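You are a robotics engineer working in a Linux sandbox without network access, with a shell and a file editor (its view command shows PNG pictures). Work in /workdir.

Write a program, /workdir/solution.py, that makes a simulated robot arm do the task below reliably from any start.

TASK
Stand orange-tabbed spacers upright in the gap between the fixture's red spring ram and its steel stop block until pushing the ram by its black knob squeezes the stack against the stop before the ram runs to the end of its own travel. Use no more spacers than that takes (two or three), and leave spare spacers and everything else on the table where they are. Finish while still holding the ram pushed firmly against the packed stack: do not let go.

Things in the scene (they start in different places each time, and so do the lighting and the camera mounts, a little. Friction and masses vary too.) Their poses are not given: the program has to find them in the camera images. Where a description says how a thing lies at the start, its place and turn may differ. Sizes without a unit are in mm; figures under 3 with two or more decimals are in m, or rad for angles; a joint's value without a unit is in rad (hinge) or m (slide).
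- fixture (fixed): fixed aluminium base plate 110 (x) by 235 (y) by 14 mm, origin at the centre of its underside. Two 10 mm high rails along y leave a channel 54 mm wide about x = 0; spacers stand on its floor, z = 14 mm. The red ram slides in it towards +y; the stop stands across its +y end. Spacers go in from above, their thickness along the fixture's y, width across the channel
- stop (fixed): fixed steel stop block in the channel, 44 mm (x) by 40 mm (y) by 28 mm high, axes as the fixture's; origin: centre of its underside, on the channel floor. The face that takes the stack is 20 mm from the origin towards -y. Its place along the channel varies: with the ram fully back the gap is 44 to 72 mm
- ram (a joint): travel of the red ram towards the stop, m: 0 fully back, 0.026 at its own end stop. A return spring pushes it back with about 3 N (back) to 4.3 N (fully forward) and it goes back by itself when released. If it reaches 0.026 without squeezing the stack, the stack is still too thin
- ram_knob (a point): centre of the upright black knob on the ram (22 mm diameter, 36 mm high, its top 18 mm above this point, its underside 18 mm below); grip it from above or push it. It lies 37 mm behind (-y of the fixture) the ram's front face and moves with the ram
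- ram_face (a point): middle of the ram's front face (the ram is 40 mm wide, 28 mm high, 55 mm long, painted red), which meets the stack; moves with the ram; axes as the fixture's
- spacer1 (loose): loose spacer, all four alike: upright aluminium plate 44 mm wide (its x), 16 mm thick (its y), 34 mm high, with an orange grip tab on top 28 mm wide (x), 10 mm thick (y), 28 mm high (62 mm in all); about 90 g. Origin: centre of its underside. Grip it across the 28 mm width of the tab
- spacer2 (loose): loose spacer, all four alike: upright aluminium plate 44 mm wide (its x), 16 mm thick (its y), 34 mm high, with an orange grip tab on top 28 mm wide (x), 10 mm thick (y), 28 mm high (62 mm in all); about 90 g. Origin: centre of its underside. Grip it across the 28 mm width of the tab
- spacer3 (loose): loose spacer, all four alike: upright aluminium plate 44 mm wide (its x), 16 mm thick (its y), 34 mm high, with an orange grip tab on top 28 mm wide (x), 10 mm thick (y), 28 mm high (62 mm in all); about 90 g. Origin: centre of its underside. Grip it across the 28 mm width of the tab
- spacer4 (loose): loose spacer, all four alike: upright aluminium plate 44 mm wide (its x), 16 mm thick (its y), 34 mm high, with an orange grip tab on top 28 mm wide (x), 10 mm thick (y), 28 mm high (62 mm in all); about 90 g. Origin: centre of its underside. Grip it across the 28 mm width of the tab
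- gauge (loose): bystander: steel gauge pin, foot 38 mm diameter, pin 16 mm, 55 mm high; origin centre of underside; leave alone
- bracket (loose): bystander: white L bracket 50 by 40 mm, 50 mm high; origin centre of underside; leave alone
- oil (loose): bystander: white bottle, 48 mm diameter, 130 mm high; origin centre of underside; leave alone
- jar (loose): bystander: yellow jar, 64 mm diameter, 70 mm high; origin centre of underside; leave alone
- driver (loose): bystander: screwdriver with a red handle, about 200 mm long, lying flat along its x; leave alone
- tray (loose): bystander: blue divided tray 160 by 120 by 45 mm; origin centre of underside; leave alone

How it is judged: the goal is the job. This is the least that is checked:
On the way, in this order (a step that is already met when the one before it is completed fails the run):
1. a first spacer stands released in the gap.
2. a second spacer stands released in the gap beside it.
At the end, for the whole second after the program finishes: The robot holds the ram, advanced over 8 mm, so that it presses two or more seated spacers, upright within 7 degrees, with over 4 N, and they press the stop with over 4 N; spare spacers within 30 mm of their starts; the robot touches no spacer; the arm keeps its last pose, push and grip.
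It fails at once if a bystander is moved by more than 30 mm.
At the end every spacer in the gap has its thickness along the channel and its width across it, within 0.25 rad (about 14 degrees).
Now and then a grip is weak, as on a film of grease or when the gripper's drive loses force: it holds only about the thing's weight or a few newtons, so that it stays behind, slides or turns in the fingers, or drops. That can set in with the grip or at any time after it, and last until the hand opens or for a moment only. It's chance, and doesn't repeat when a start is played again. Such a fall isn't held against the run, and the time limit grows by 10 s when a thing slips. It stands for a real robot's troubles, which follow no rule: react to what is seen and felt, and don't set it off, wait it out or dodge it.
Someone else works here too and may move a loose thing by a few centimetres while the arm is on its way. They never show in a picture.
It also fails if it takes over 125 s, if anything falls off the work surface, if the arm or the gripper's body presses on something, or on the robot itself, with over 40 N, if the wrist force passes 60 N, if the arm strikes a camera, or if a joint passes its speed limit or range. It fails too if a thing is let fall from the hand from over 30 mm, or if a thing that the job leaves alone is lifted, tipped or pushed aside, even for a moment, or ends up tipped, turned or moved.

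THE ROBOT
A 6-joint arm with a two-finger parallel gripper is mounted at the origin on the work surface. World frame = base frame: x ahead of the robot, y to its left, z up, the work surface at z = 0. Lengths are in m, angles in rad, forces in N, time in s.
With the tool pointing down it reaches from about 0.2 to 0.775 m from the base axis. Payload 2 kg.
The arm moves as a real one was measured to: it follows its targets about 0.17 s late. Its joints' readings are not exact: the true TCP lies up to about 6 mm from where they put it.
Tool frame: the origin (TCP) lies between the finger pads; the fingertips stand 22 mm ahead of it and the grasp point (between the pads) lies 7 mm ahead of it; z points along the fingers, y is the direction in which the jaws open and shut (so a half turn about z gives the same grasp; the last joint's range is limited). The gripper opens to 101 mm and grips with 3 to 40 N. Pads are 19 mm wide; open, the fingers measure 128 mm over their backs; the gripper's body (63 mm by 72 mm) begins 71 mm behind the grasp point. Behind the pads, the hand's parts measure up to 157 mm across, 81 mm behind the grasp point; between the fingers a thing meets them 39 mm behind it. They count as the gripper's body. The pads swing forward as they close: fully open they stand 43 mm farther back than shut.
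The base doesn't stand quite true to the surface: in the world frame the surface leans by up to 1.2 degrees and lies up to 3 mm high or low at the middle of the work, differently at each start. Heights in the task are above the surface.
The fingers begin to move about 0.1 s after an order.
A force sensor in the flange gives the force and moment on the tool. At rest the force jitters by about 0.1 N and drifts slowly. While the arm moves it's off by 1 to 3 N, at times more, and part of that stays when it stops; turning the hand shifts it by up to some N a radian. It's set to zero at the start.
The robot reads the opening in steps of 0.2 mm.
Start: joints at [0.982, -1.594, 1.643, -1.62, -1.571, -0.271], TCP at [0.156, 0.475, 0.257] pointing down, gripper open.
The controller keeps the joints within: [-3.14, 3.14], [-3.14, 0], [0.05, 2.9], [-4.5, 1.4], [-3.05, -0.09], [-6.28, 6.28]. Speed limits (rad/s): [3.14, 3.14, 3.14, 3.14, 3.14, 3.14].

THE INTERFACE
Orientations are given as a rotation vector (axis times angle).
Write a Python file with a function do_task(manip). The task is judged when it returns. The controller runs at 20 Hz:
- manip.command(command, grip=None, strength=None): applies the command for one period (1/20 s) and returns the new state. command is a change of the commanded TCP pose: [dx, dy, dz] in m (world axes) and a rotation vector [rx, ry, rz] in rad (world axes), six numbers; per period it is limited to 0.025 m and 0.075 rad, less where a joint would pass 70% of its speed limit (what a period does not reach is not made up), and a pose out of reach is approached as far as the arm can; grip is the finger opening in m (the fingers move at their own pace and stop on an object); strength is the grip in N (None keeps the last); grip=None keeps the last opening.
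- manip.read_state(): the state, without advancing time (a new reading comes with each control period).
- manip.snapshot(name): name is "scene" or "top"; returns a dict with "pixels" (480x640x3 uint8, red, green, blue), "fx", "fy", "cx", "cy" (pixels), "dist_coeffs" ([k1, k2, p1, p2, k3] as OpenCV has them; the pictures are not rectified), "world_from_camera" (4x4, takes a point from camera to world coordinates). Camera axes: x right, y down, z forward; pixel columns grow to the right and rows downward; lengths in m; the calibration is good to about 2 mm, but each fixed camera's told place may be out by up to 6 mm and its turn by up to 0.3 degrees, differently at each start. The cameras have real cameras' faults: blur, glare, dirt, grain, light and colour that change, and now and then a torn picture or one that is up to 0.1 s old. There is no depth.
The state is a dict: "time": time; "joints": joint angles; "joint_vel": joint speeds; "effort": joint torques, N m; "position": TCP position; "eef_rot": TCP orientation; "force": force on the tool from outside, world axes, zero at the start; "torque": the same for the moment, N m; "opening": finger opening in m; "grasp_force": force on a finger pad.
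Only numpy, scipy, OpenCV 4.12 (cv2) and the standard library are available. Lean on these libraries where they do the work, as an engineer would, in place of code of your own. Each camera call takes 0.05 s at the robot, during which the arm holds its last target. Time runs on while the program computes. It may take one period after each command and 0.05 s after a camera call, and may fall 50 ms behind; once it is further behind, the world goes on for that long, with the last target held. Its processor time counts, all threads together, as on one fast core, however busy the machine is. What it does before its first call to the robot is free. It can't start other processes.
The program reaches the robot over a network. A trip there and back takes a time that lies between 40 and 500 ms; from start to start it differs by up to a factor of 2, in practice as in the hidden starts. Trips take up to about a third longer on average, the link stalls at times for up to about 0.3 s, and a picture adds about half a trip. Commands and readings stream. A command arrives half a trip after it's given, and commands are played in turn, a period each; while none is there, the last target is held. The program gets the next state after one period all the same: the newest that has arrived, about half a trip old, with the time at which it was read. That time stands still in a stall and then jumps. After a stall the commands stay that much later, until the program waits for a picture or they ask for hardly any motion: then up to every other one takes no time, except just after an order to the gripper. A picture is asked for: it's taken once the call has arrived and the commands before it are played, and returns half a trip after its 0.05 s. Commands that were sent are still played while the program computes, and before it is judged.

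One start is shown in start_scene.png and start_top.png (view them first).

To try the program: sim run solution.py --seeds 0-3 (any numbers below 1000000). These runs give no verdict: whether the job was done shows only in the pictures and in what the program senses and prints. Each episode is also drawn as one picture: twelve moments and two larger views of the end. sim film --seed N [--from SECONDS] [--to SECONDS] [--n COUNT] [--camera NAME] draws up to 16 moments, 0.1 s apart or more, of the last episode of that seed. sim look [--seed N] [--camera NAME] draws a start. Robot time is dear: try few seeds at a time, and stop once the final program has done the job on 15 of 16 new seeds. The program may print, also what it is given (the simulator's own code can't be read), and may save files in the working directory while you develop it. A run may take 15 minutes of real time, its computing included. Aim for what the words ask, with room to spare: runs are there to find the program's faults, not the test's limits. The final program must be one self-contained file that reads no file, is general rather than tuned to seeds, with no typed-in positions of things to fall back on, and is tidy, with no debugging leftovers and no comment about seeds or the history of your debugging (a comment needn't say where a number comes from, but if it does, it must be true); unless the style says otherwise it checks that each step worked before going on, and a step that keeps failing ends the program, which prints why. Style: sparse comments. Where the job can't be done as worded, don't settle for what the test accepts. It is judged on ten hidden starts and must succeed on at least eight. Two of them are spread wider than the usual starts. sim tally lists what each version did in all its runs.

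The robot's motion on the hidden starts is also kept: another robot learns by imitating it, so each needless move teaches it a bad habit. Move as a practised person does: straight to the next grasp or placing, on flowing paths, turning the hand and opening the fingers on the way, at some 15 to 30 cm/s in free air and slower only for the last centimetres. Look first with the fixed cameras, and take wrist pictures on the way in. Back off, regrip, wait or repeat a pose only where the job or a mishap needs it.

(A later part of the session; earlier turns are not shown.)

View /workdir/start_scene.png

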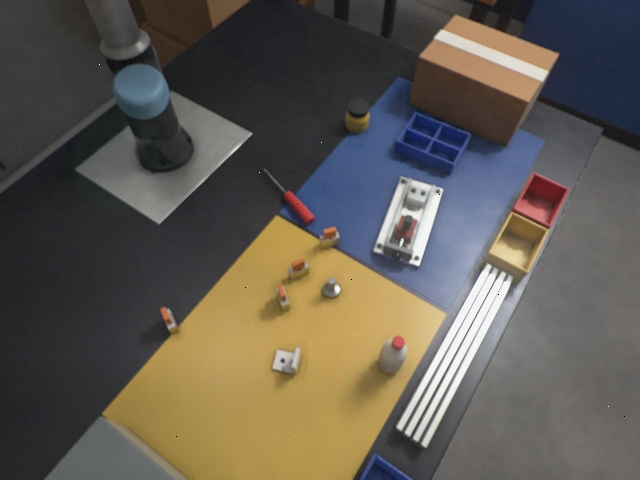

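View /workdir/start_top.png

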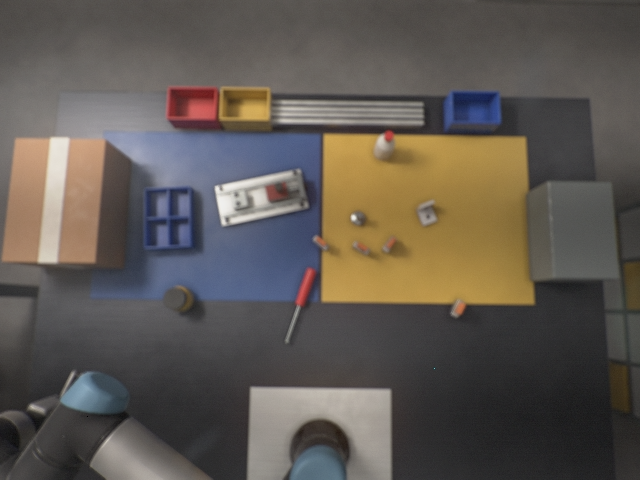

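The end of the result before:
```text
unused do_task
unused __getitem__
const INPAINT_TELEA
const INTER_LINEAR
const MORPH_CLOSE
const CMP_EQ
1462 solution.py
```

```bash
cd /workdir; sim run solution.py --seeds 100-103
```

```text
seed 100: ran (37.11 s, 0.8 s of it while the program computed)
  peaks (forces smoothed over 0.04 s; joint_speed as a share of its limit): {'wrist_N': 36.07, 'joint_speed': 0.29}
  printed:
    Gap 61.1 mm
    The grip weakened
    Holding the ram against 3 spacers
seed 101: ran (37.9 s, 0.46 s of it while the program computed)
  peaks (forces smoothed over 0.04 s; joint_speed as a share of its limit): {'wrist_N': 27.64, 'joint_speed': 0.34}
  printed:
    Gap 69.8 mm
    Holding the ram against 3 spacers
seed 102: ran (31.56 s, 0.47 s of it while the program computed)
  peaks (forces smoothed over 0.04 s; joint_speed as a share of its limit): {'wrist_N': 28.74, 'joint_speed': 0.26}; upsets: ['spacer1 was moved 26 mm at 14.5 s']
  printed:
    Gap 46.0 mm
    Holding the ram against 2 spacers
seed 103: ran (28.86 s, 0.42 s of it while the program computed)
  peaks (forces smoothed over 0.04 s; joint_speed as a share of its limit): {'wrist_N': 23.77, 'joint_speed': 0.35}; upsets: ['spacer1 was moved 18 mm at 3.9 s']
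  printed:
    Gap 46.8 mm
    spacer 1 stayed behind
    Holding the ram against 2 spacers
seed 100 drawn, picture: /workdir/pics/film_49_100.png
seed 101 drawn, picture: /workdir/pics/film_49_101.png
seed 102 drawn, picture: /workdir/pics/film_49_102.png
seed 103 drawn, picture: /workdir/pics/film_49_103.png
4 run
```

View /workdir/pics/film_49_100.png

View /workdir/pics/film_49_101.png

View /workdir/pics/film_49_102.png

View /workdir/pics/film_49_103.png

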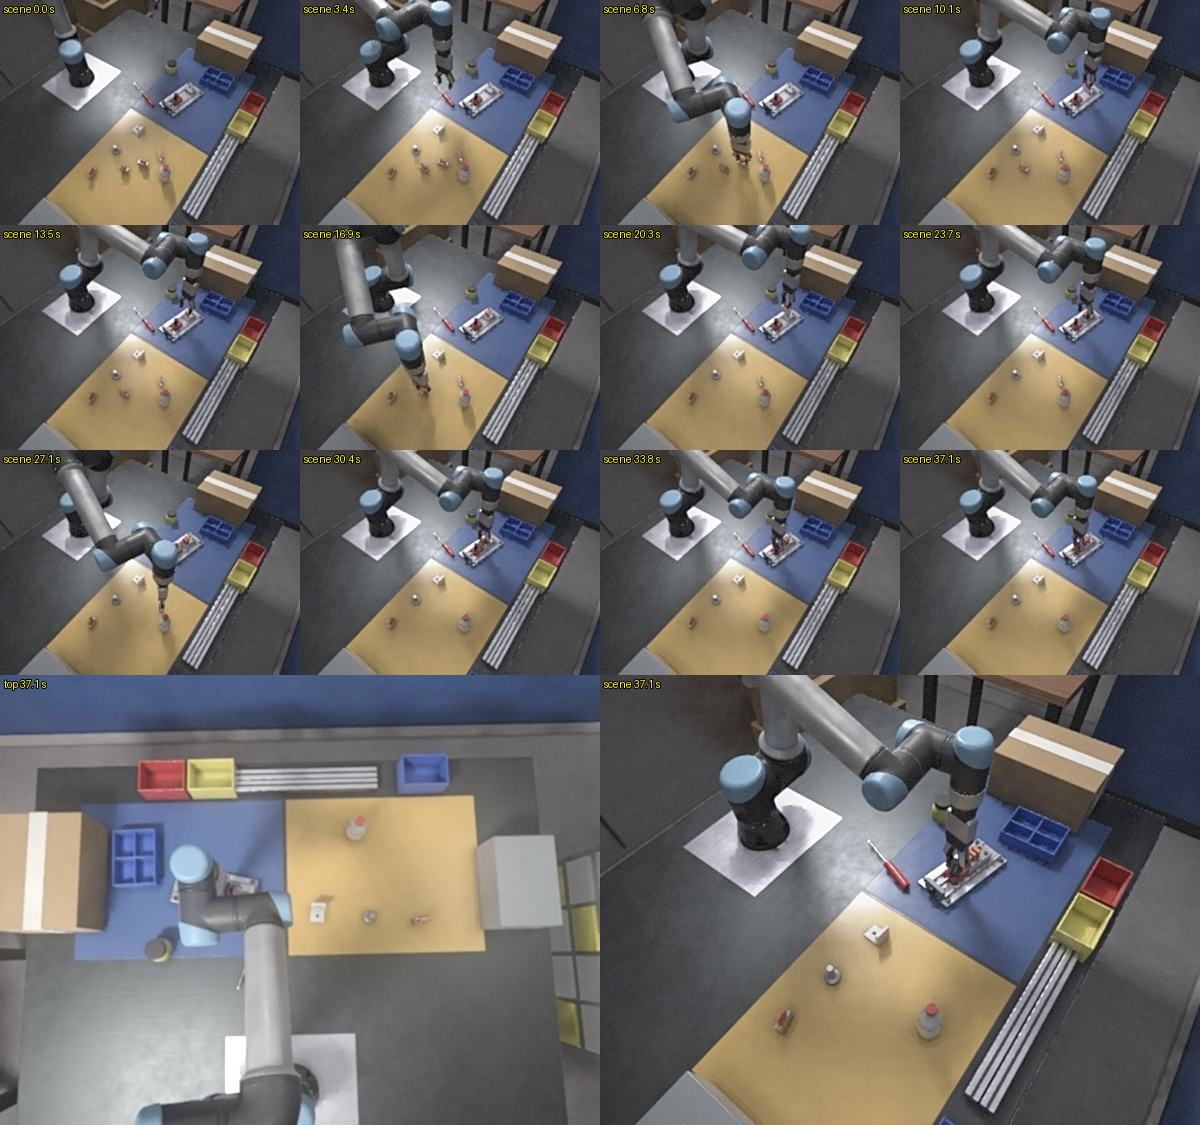

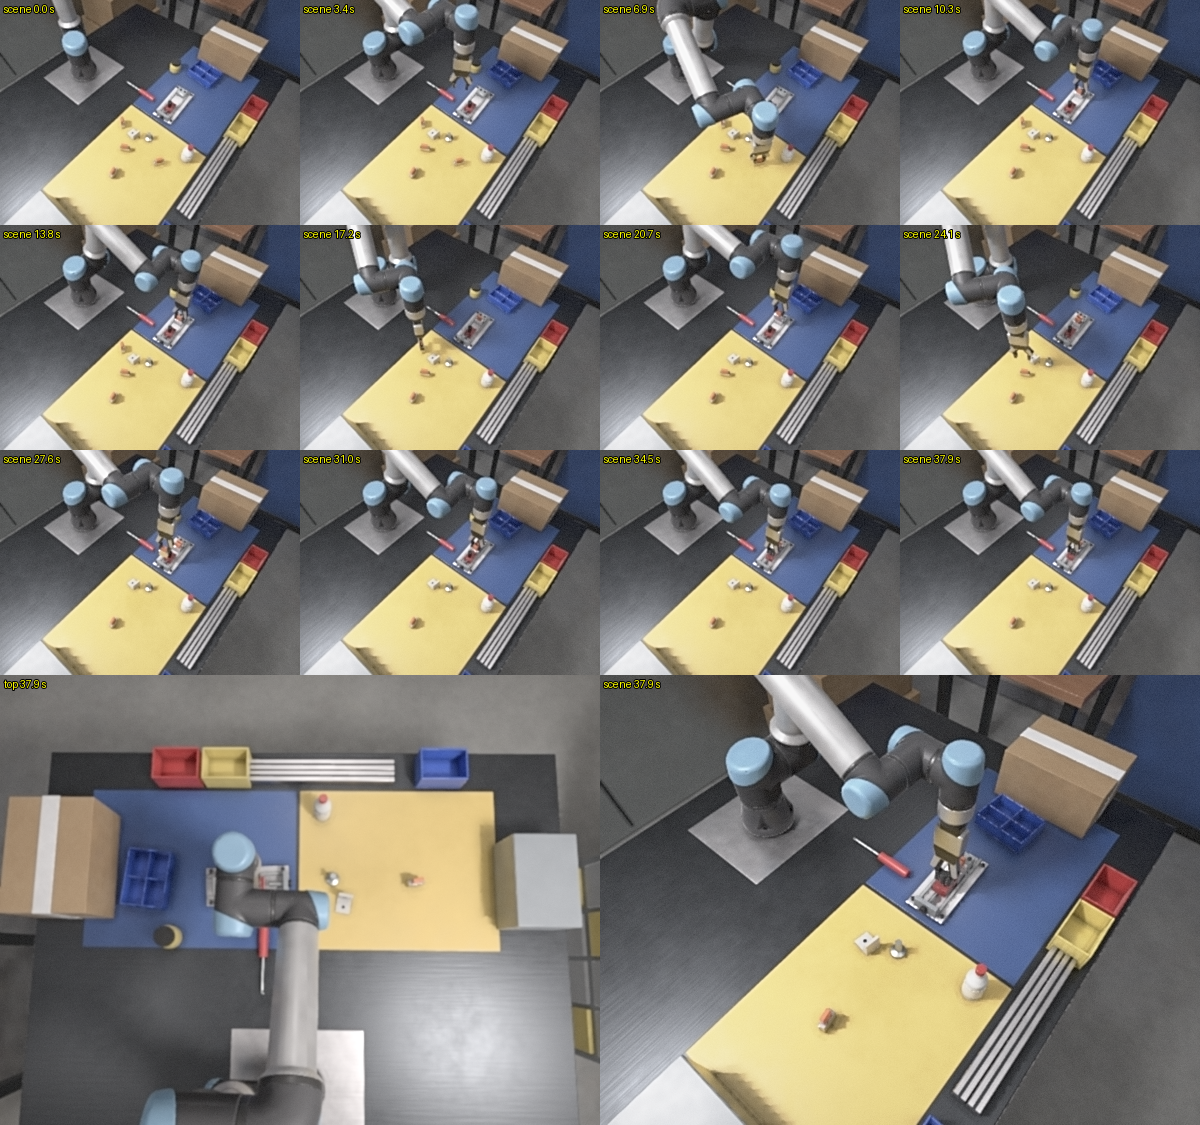

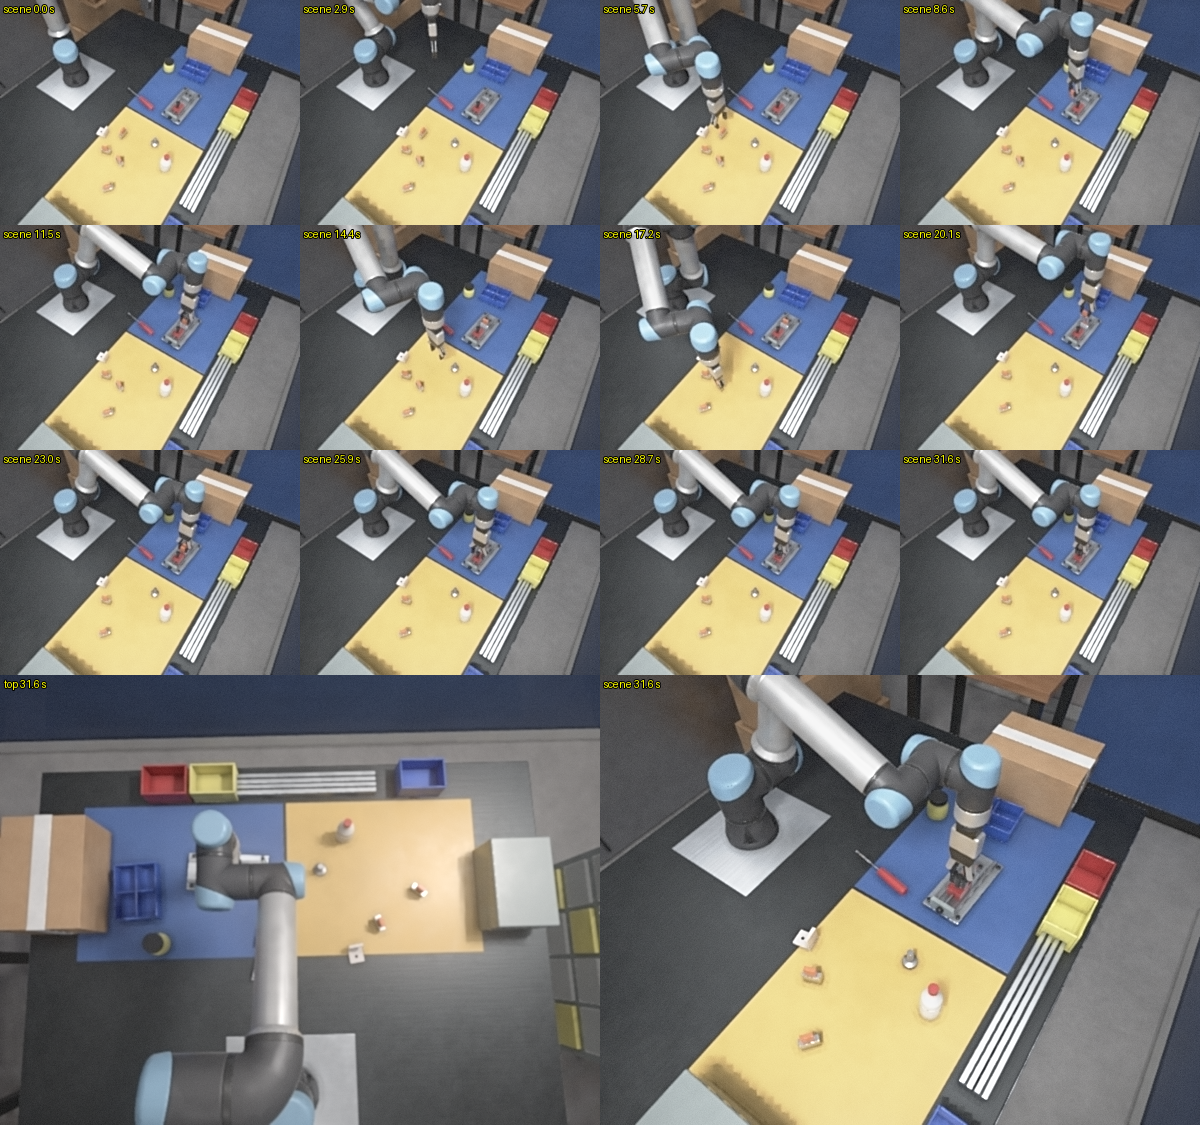

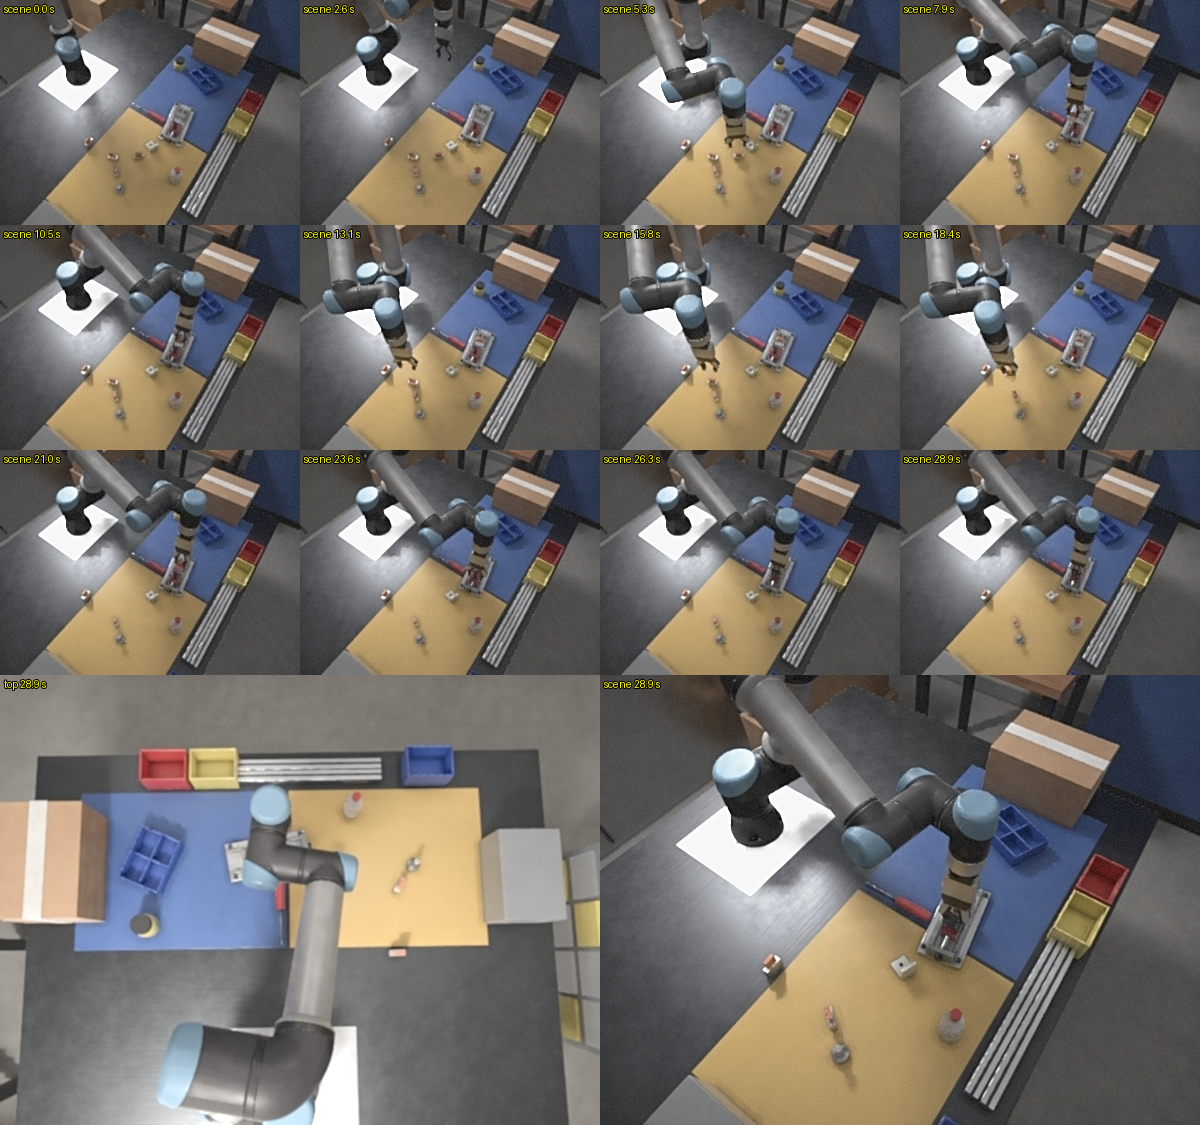

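```bash
cd /workdir; sim run solution.py --seeds 104-109 | sed 's/(forces smoothed.*limit)//'
```

```text
seed 104: ran (34.04 s, 0.43 s of it while the program computed)
  peaks : {'wrist_N': 29.88, 'joint_speed': 0.24}
  printed:
    Gap 65.2 mm
    Holding the ram against 3 spacers
seed 105: ran (27.14 s, 0.56 s of it while the program computed)
  peaks : {'wrist_N': 26.25, 'joint_speed': 0.51}; upsets: ['spacer1 was moved 29 mm at 3.6 s']
  printed:
    Gap 50.3 mm
    Holding the ram against 2 spacers
seed 106: ran (32.27 s, 0.5 s of it while the program computed)
  peaks : {'wrist_N': 30.86, 'joint_speed': 0.39}
  printed:
    Gap 48.2 mm
    spacer 1 stayed behind
    Holding the ram against 2 spacers
seed 107: ran (25.66 s, 0.39 s of it while the program computed)
  peaks : {'wrist_N': 30.98, 'joint_speed': 0.25}
  printed:
    Gap 46.3 mm
    Holding the ram against 2 spacers
seed 108: ran (26.2 s, 0.76 s of it while the program computed)
  peaks : {'wrist_N': 29.61, 'joint_speed': 0.28}; upsets: ['spacer1 was moved 27 mm at 3.9 s']
  printed:
    Gap 46.3 mm
    Holding the ram against 2 spacers
seed 109: ran (30.29 s, 0.89 s of it while the program computed)
  peaks : {'wrist_N': 25.2, 'joint_speed': 0.44}
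  printed:
    Gap 49.3 mm
    Holding the ram against 2 spacers
seed 104 drawn, picture: /workdir/pics/film_55_104.png
seed 105 drawn, picture: /workdir/pics/film_55_105.png
seed 106 drawn, picture: /workdir/pics/film_55_106.png
seed 107 drawn, picture: /workdir/pics/film_55_107.png
seed 108 drawn, picture: /workdir/pics/film_55_108.png
seed 109 drawn, picture: /workdir/pics/film_55_109.png
6 run
```

```bash
cd /workdir; sim run solution.py --seeds 110-115 | sed 's/(forces smoothed.*limit)//'
cat > ends.py <<'E'
import cv2,glob,sys,numpy as np
ims=[]
for s in sys.argv[1:]:
    im=cv2.imread(sorted(glob.glob(f'pics/film_*_{s}.png'))[-1])
    st=cv2.resize(im[:225,:300],(600,450),interpolation=cv2.INTER_CUBIC)[120:,:]
    en=im[675+120:,600:]
    row=np.hstack([st[:,:500],en[:,:500]]).copy(); cv2.putText(row,s,(5,25),0,0.9,(0,255,255),2); ims.append(row)
cv2.imwrite('a.png',np.vstack([np.hstack(ims[i:i+2]) for i in range(0,len(ims),2)]))
E
python3 ends.py 104 105 106 107 108 109; cp a.png b.png; python3 ends.py 110 111 112 113 114 115
```

```text
seed 110: ran (38.83 s, 1.0 s of it while the program computed)
  peaks : {'wrist_N': 27.0, 'joint_speed': 0.43}
  printed:
    Gap 68.2 mm
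    Holding the ram against 3 spacers
seed 111: ran (29.12 s, 0.37 s of it while the program computed)
  peaks : {'wrist_N': 40.12, 'joint_speed': 0.47}
  printed:
    Gap 47.6 mm
    Holding the ram against 2 spacers
seed 112: ran (37.82 s, 0.56 s of it while the program computed)
  peaks : {'wrist_N': 25.36, 'joint_speed': 0.33}
  printed:
    Gap 65.6 mm
    Holding the ram against 3 spacers
seed 113: ran (25.99 s, 0.33 s of it while the program computed)
  peaks : {'wrist_N': 26.42, 'joint_speed': 0.22}
  printed:
    Gap 46.6 mm
    Holding the ram against 2 spacers
seed 114: ran (34.01 s, 0.45 s of it while the program computed)
  peaks : {'wrist_N': 24.47, 'joint_speed': 0.43}
  printed:
    Gap 62.7 mm
    The grip weakened
    Holding the ram against 3 spacers
seed 115: ran (24.67 s, 0.48 s of it while the program computed)
  peaks : {'wrist_N': 35.29, 'joint_speed': 0.47}
  printed:
    Gap 47.6 mm
    Holding the ram against 2 spacers
seed 110 drawn, picture: /workdir/pics/film_61_110.png
seed 111 drawn, picture: /workdir/pics/film_61_111.png
seed 112 drawn, picture: /workdir/pics/film_61_112.png
seed 113 drawn, picture: /workdir/pics/film_61_113.png
seed 114 drawn, picture: /workdir/pics/film_61_114.png
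seed 115 drawn, picture: /workdir/pics/film_61_115.png
6 run
```

View /workdir/b.png

View /workdir/a.png

```bash
cd /workdir; sim tally | tail -3; grep -n "open(\|import " solution.py
```

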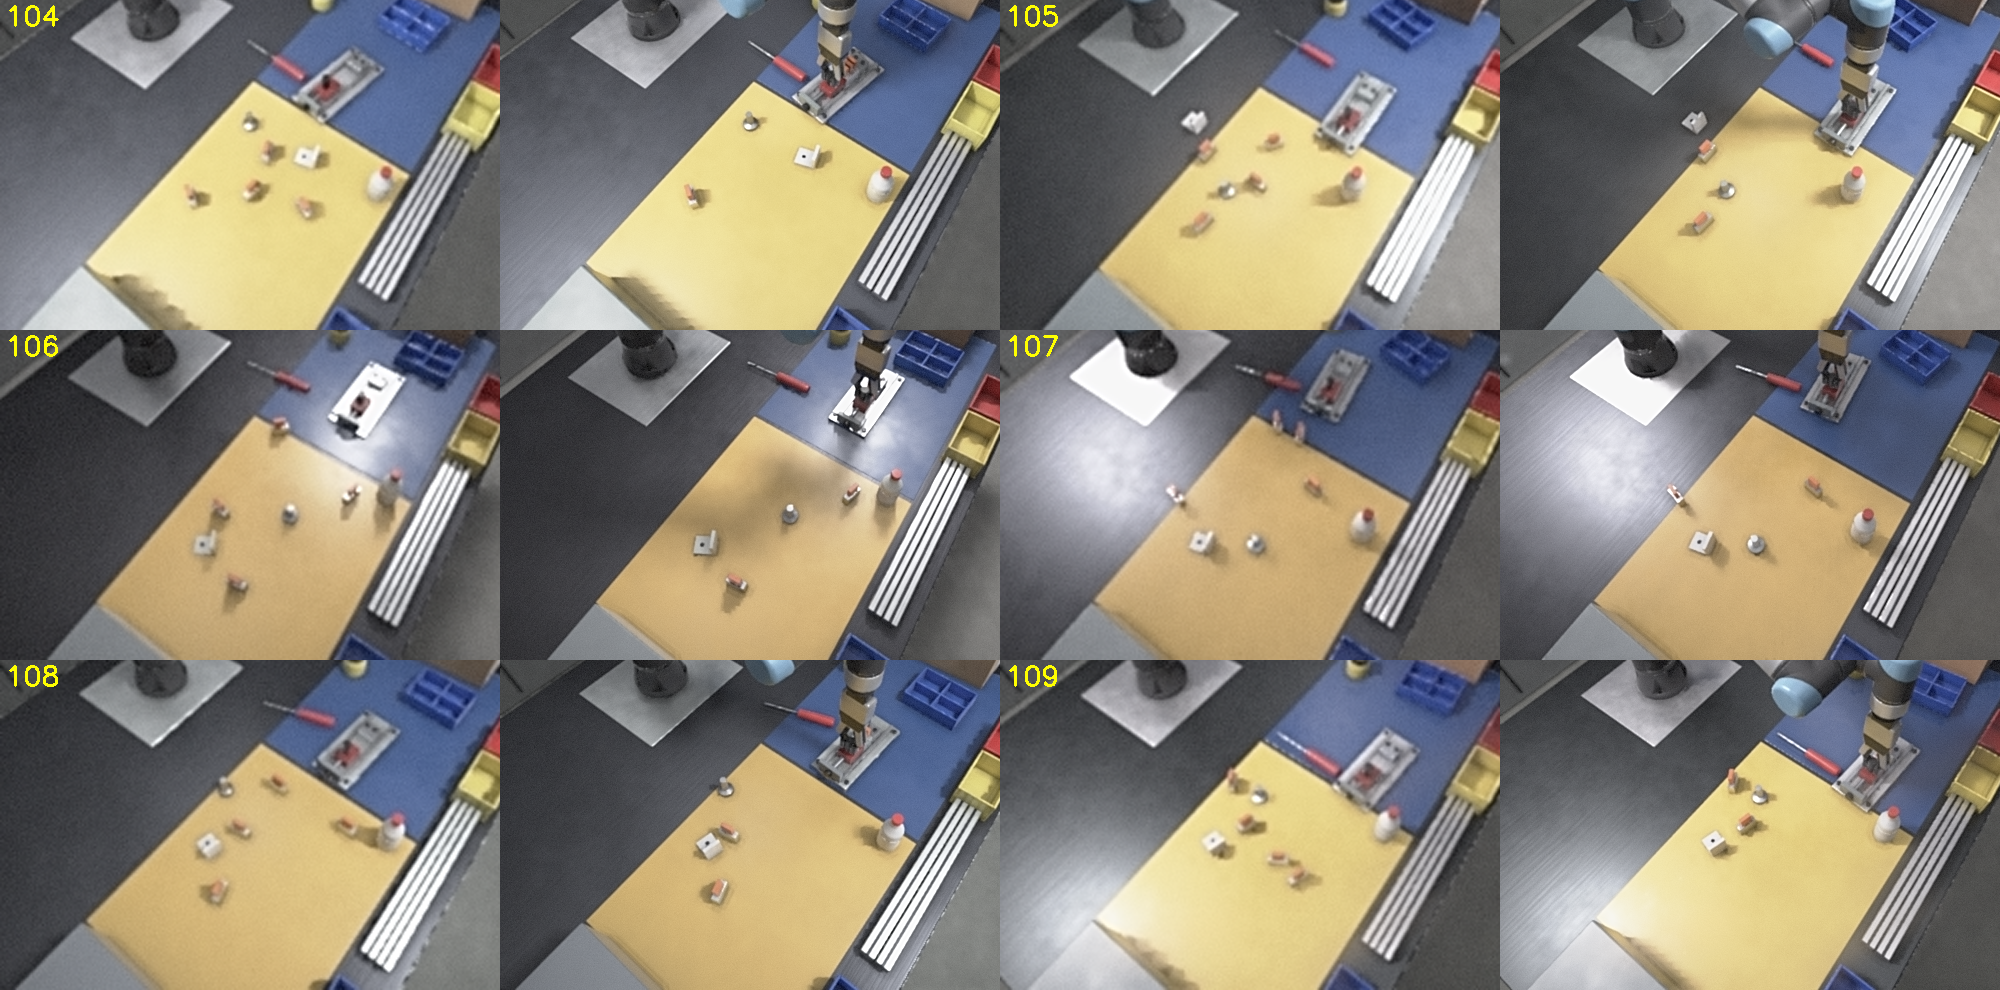

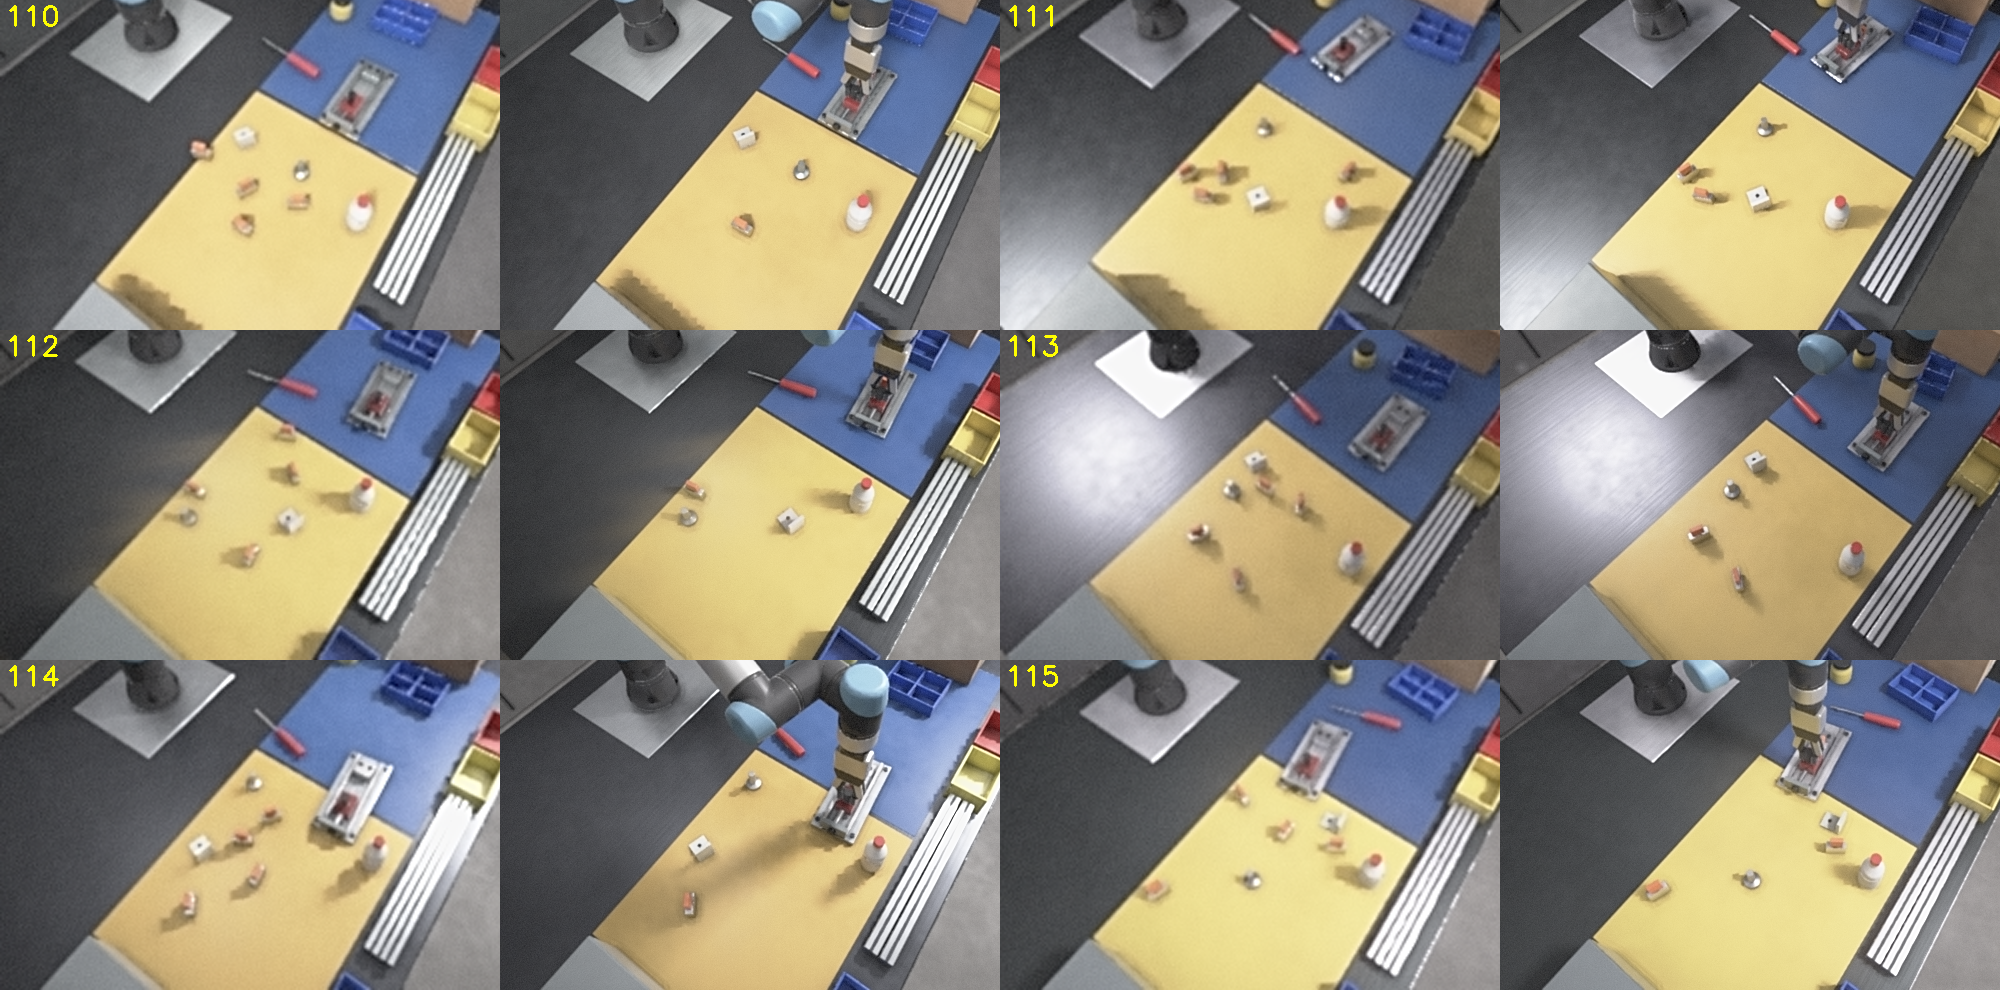

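```text
version 9, dev.py: 3 runs, on seeds 8,11,15; peak wrist force 34 N, highest fall 69 mm, largest shift of a thing to be left alone 0 mm
version 10, dev.py: 6 runs, on seeds 20-25; peak wrist force 38 N, highest fall 0 mm, largest shift of a thing to be left alone 0 mm
version 11, solution.py as it stands: 16 runs, on seeds 100-115; peak wrist force 40 N, highest fall 0 mm, largest shift of a thing to be left alone 0 mm
6:import copy
7:import itertools
8:from collections import namedtuple
10:import cv2
11:import numpy as np
12:from scipy.optimize import approx_fprime, least_squares
13:from scipy.spatial.transform import Rotation
```

```bash
cd /workdir; ls x*.py; head -40 x1.py
```

```text
x1.py
x2.py
def _run(self):
    self.survey();arm,est=self.arm,self.est
    sp=min(self.spacers,key=self.awkwardness);self.approach(sp);self.pick(sp)
    eye=self.first_views[1].pose().origin
    arm.move(Leg(arm.position+.13*UP))
    for n,P in enumerate(([.42,-.25,.2],[.56,.16,.2])):
        P=np.array(P);d=P-eye;a0=np.arctan2(d[1],d[0])-np.pi/2
        for a in ((a0,a0-np.pi) if n==0 else (a0-np.pi,a0)):
            if n==0 and a!=a0: arm.move(Leg(P,tool_axes(rot_z(a0-1.5))))
            if n==1 and a==a0: arm.move(Leg(P,tool_axes(rot_z(a0-1.5))))
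            ax=tool_axes(rot_z(a));arm.move(Leg(P,ax));arm.hold(.4)
            v=self.view('scene');pose=self.held_pose(arm.state['position'],ax);u=v.project(pose.at(TAB_CENTRE))
            px,og=v.blobs(.19);s=fit_tab(v,pose,min(px,key=lambda q:np.linalg.norm(q-u)))
            print('CAL',P,round(a,2),(v.locate(s.pixel,est.on_table(0,0).local(pose.at(TAB_CENTRE))[2])-pose.at(TAB_CENTRE))@rot_z(a0)*1e3,s[1:])
        self.look_at_cap()
    def shots():
        p=arm.position;r=np.linalg.norm(p[:2]);arm.move(Leg(np.array([*(p[:2]*.27/r),.2])),grip=.046);self.view('top');self.view('scene')
    self.travel(self.slot_tcp(.006,self.CARRY),self.fixture_tool_axes(),.2);arm.hold(.4);arm.step(grip=.031);arm.hold(.5);shots()
    for when in (.1,.2):
        self.spacers.remove(sp);sp=min(self.spacers,key=self.awkwardness);self.approach(sp);self.pick(sp);p0=arm.position
        def st():
            if np.linalg.norm((arm.position-p0)[:2])>when and not hasattr(sp,'d'): sp.d=1;arm.step(grip=.031)
        self.travel(self.slot_tcp(.006,self.CARRY),self.fixture_tool_axes(),p0[2]+self.CARRY,stop=st);shots()
Job.run=_run
```

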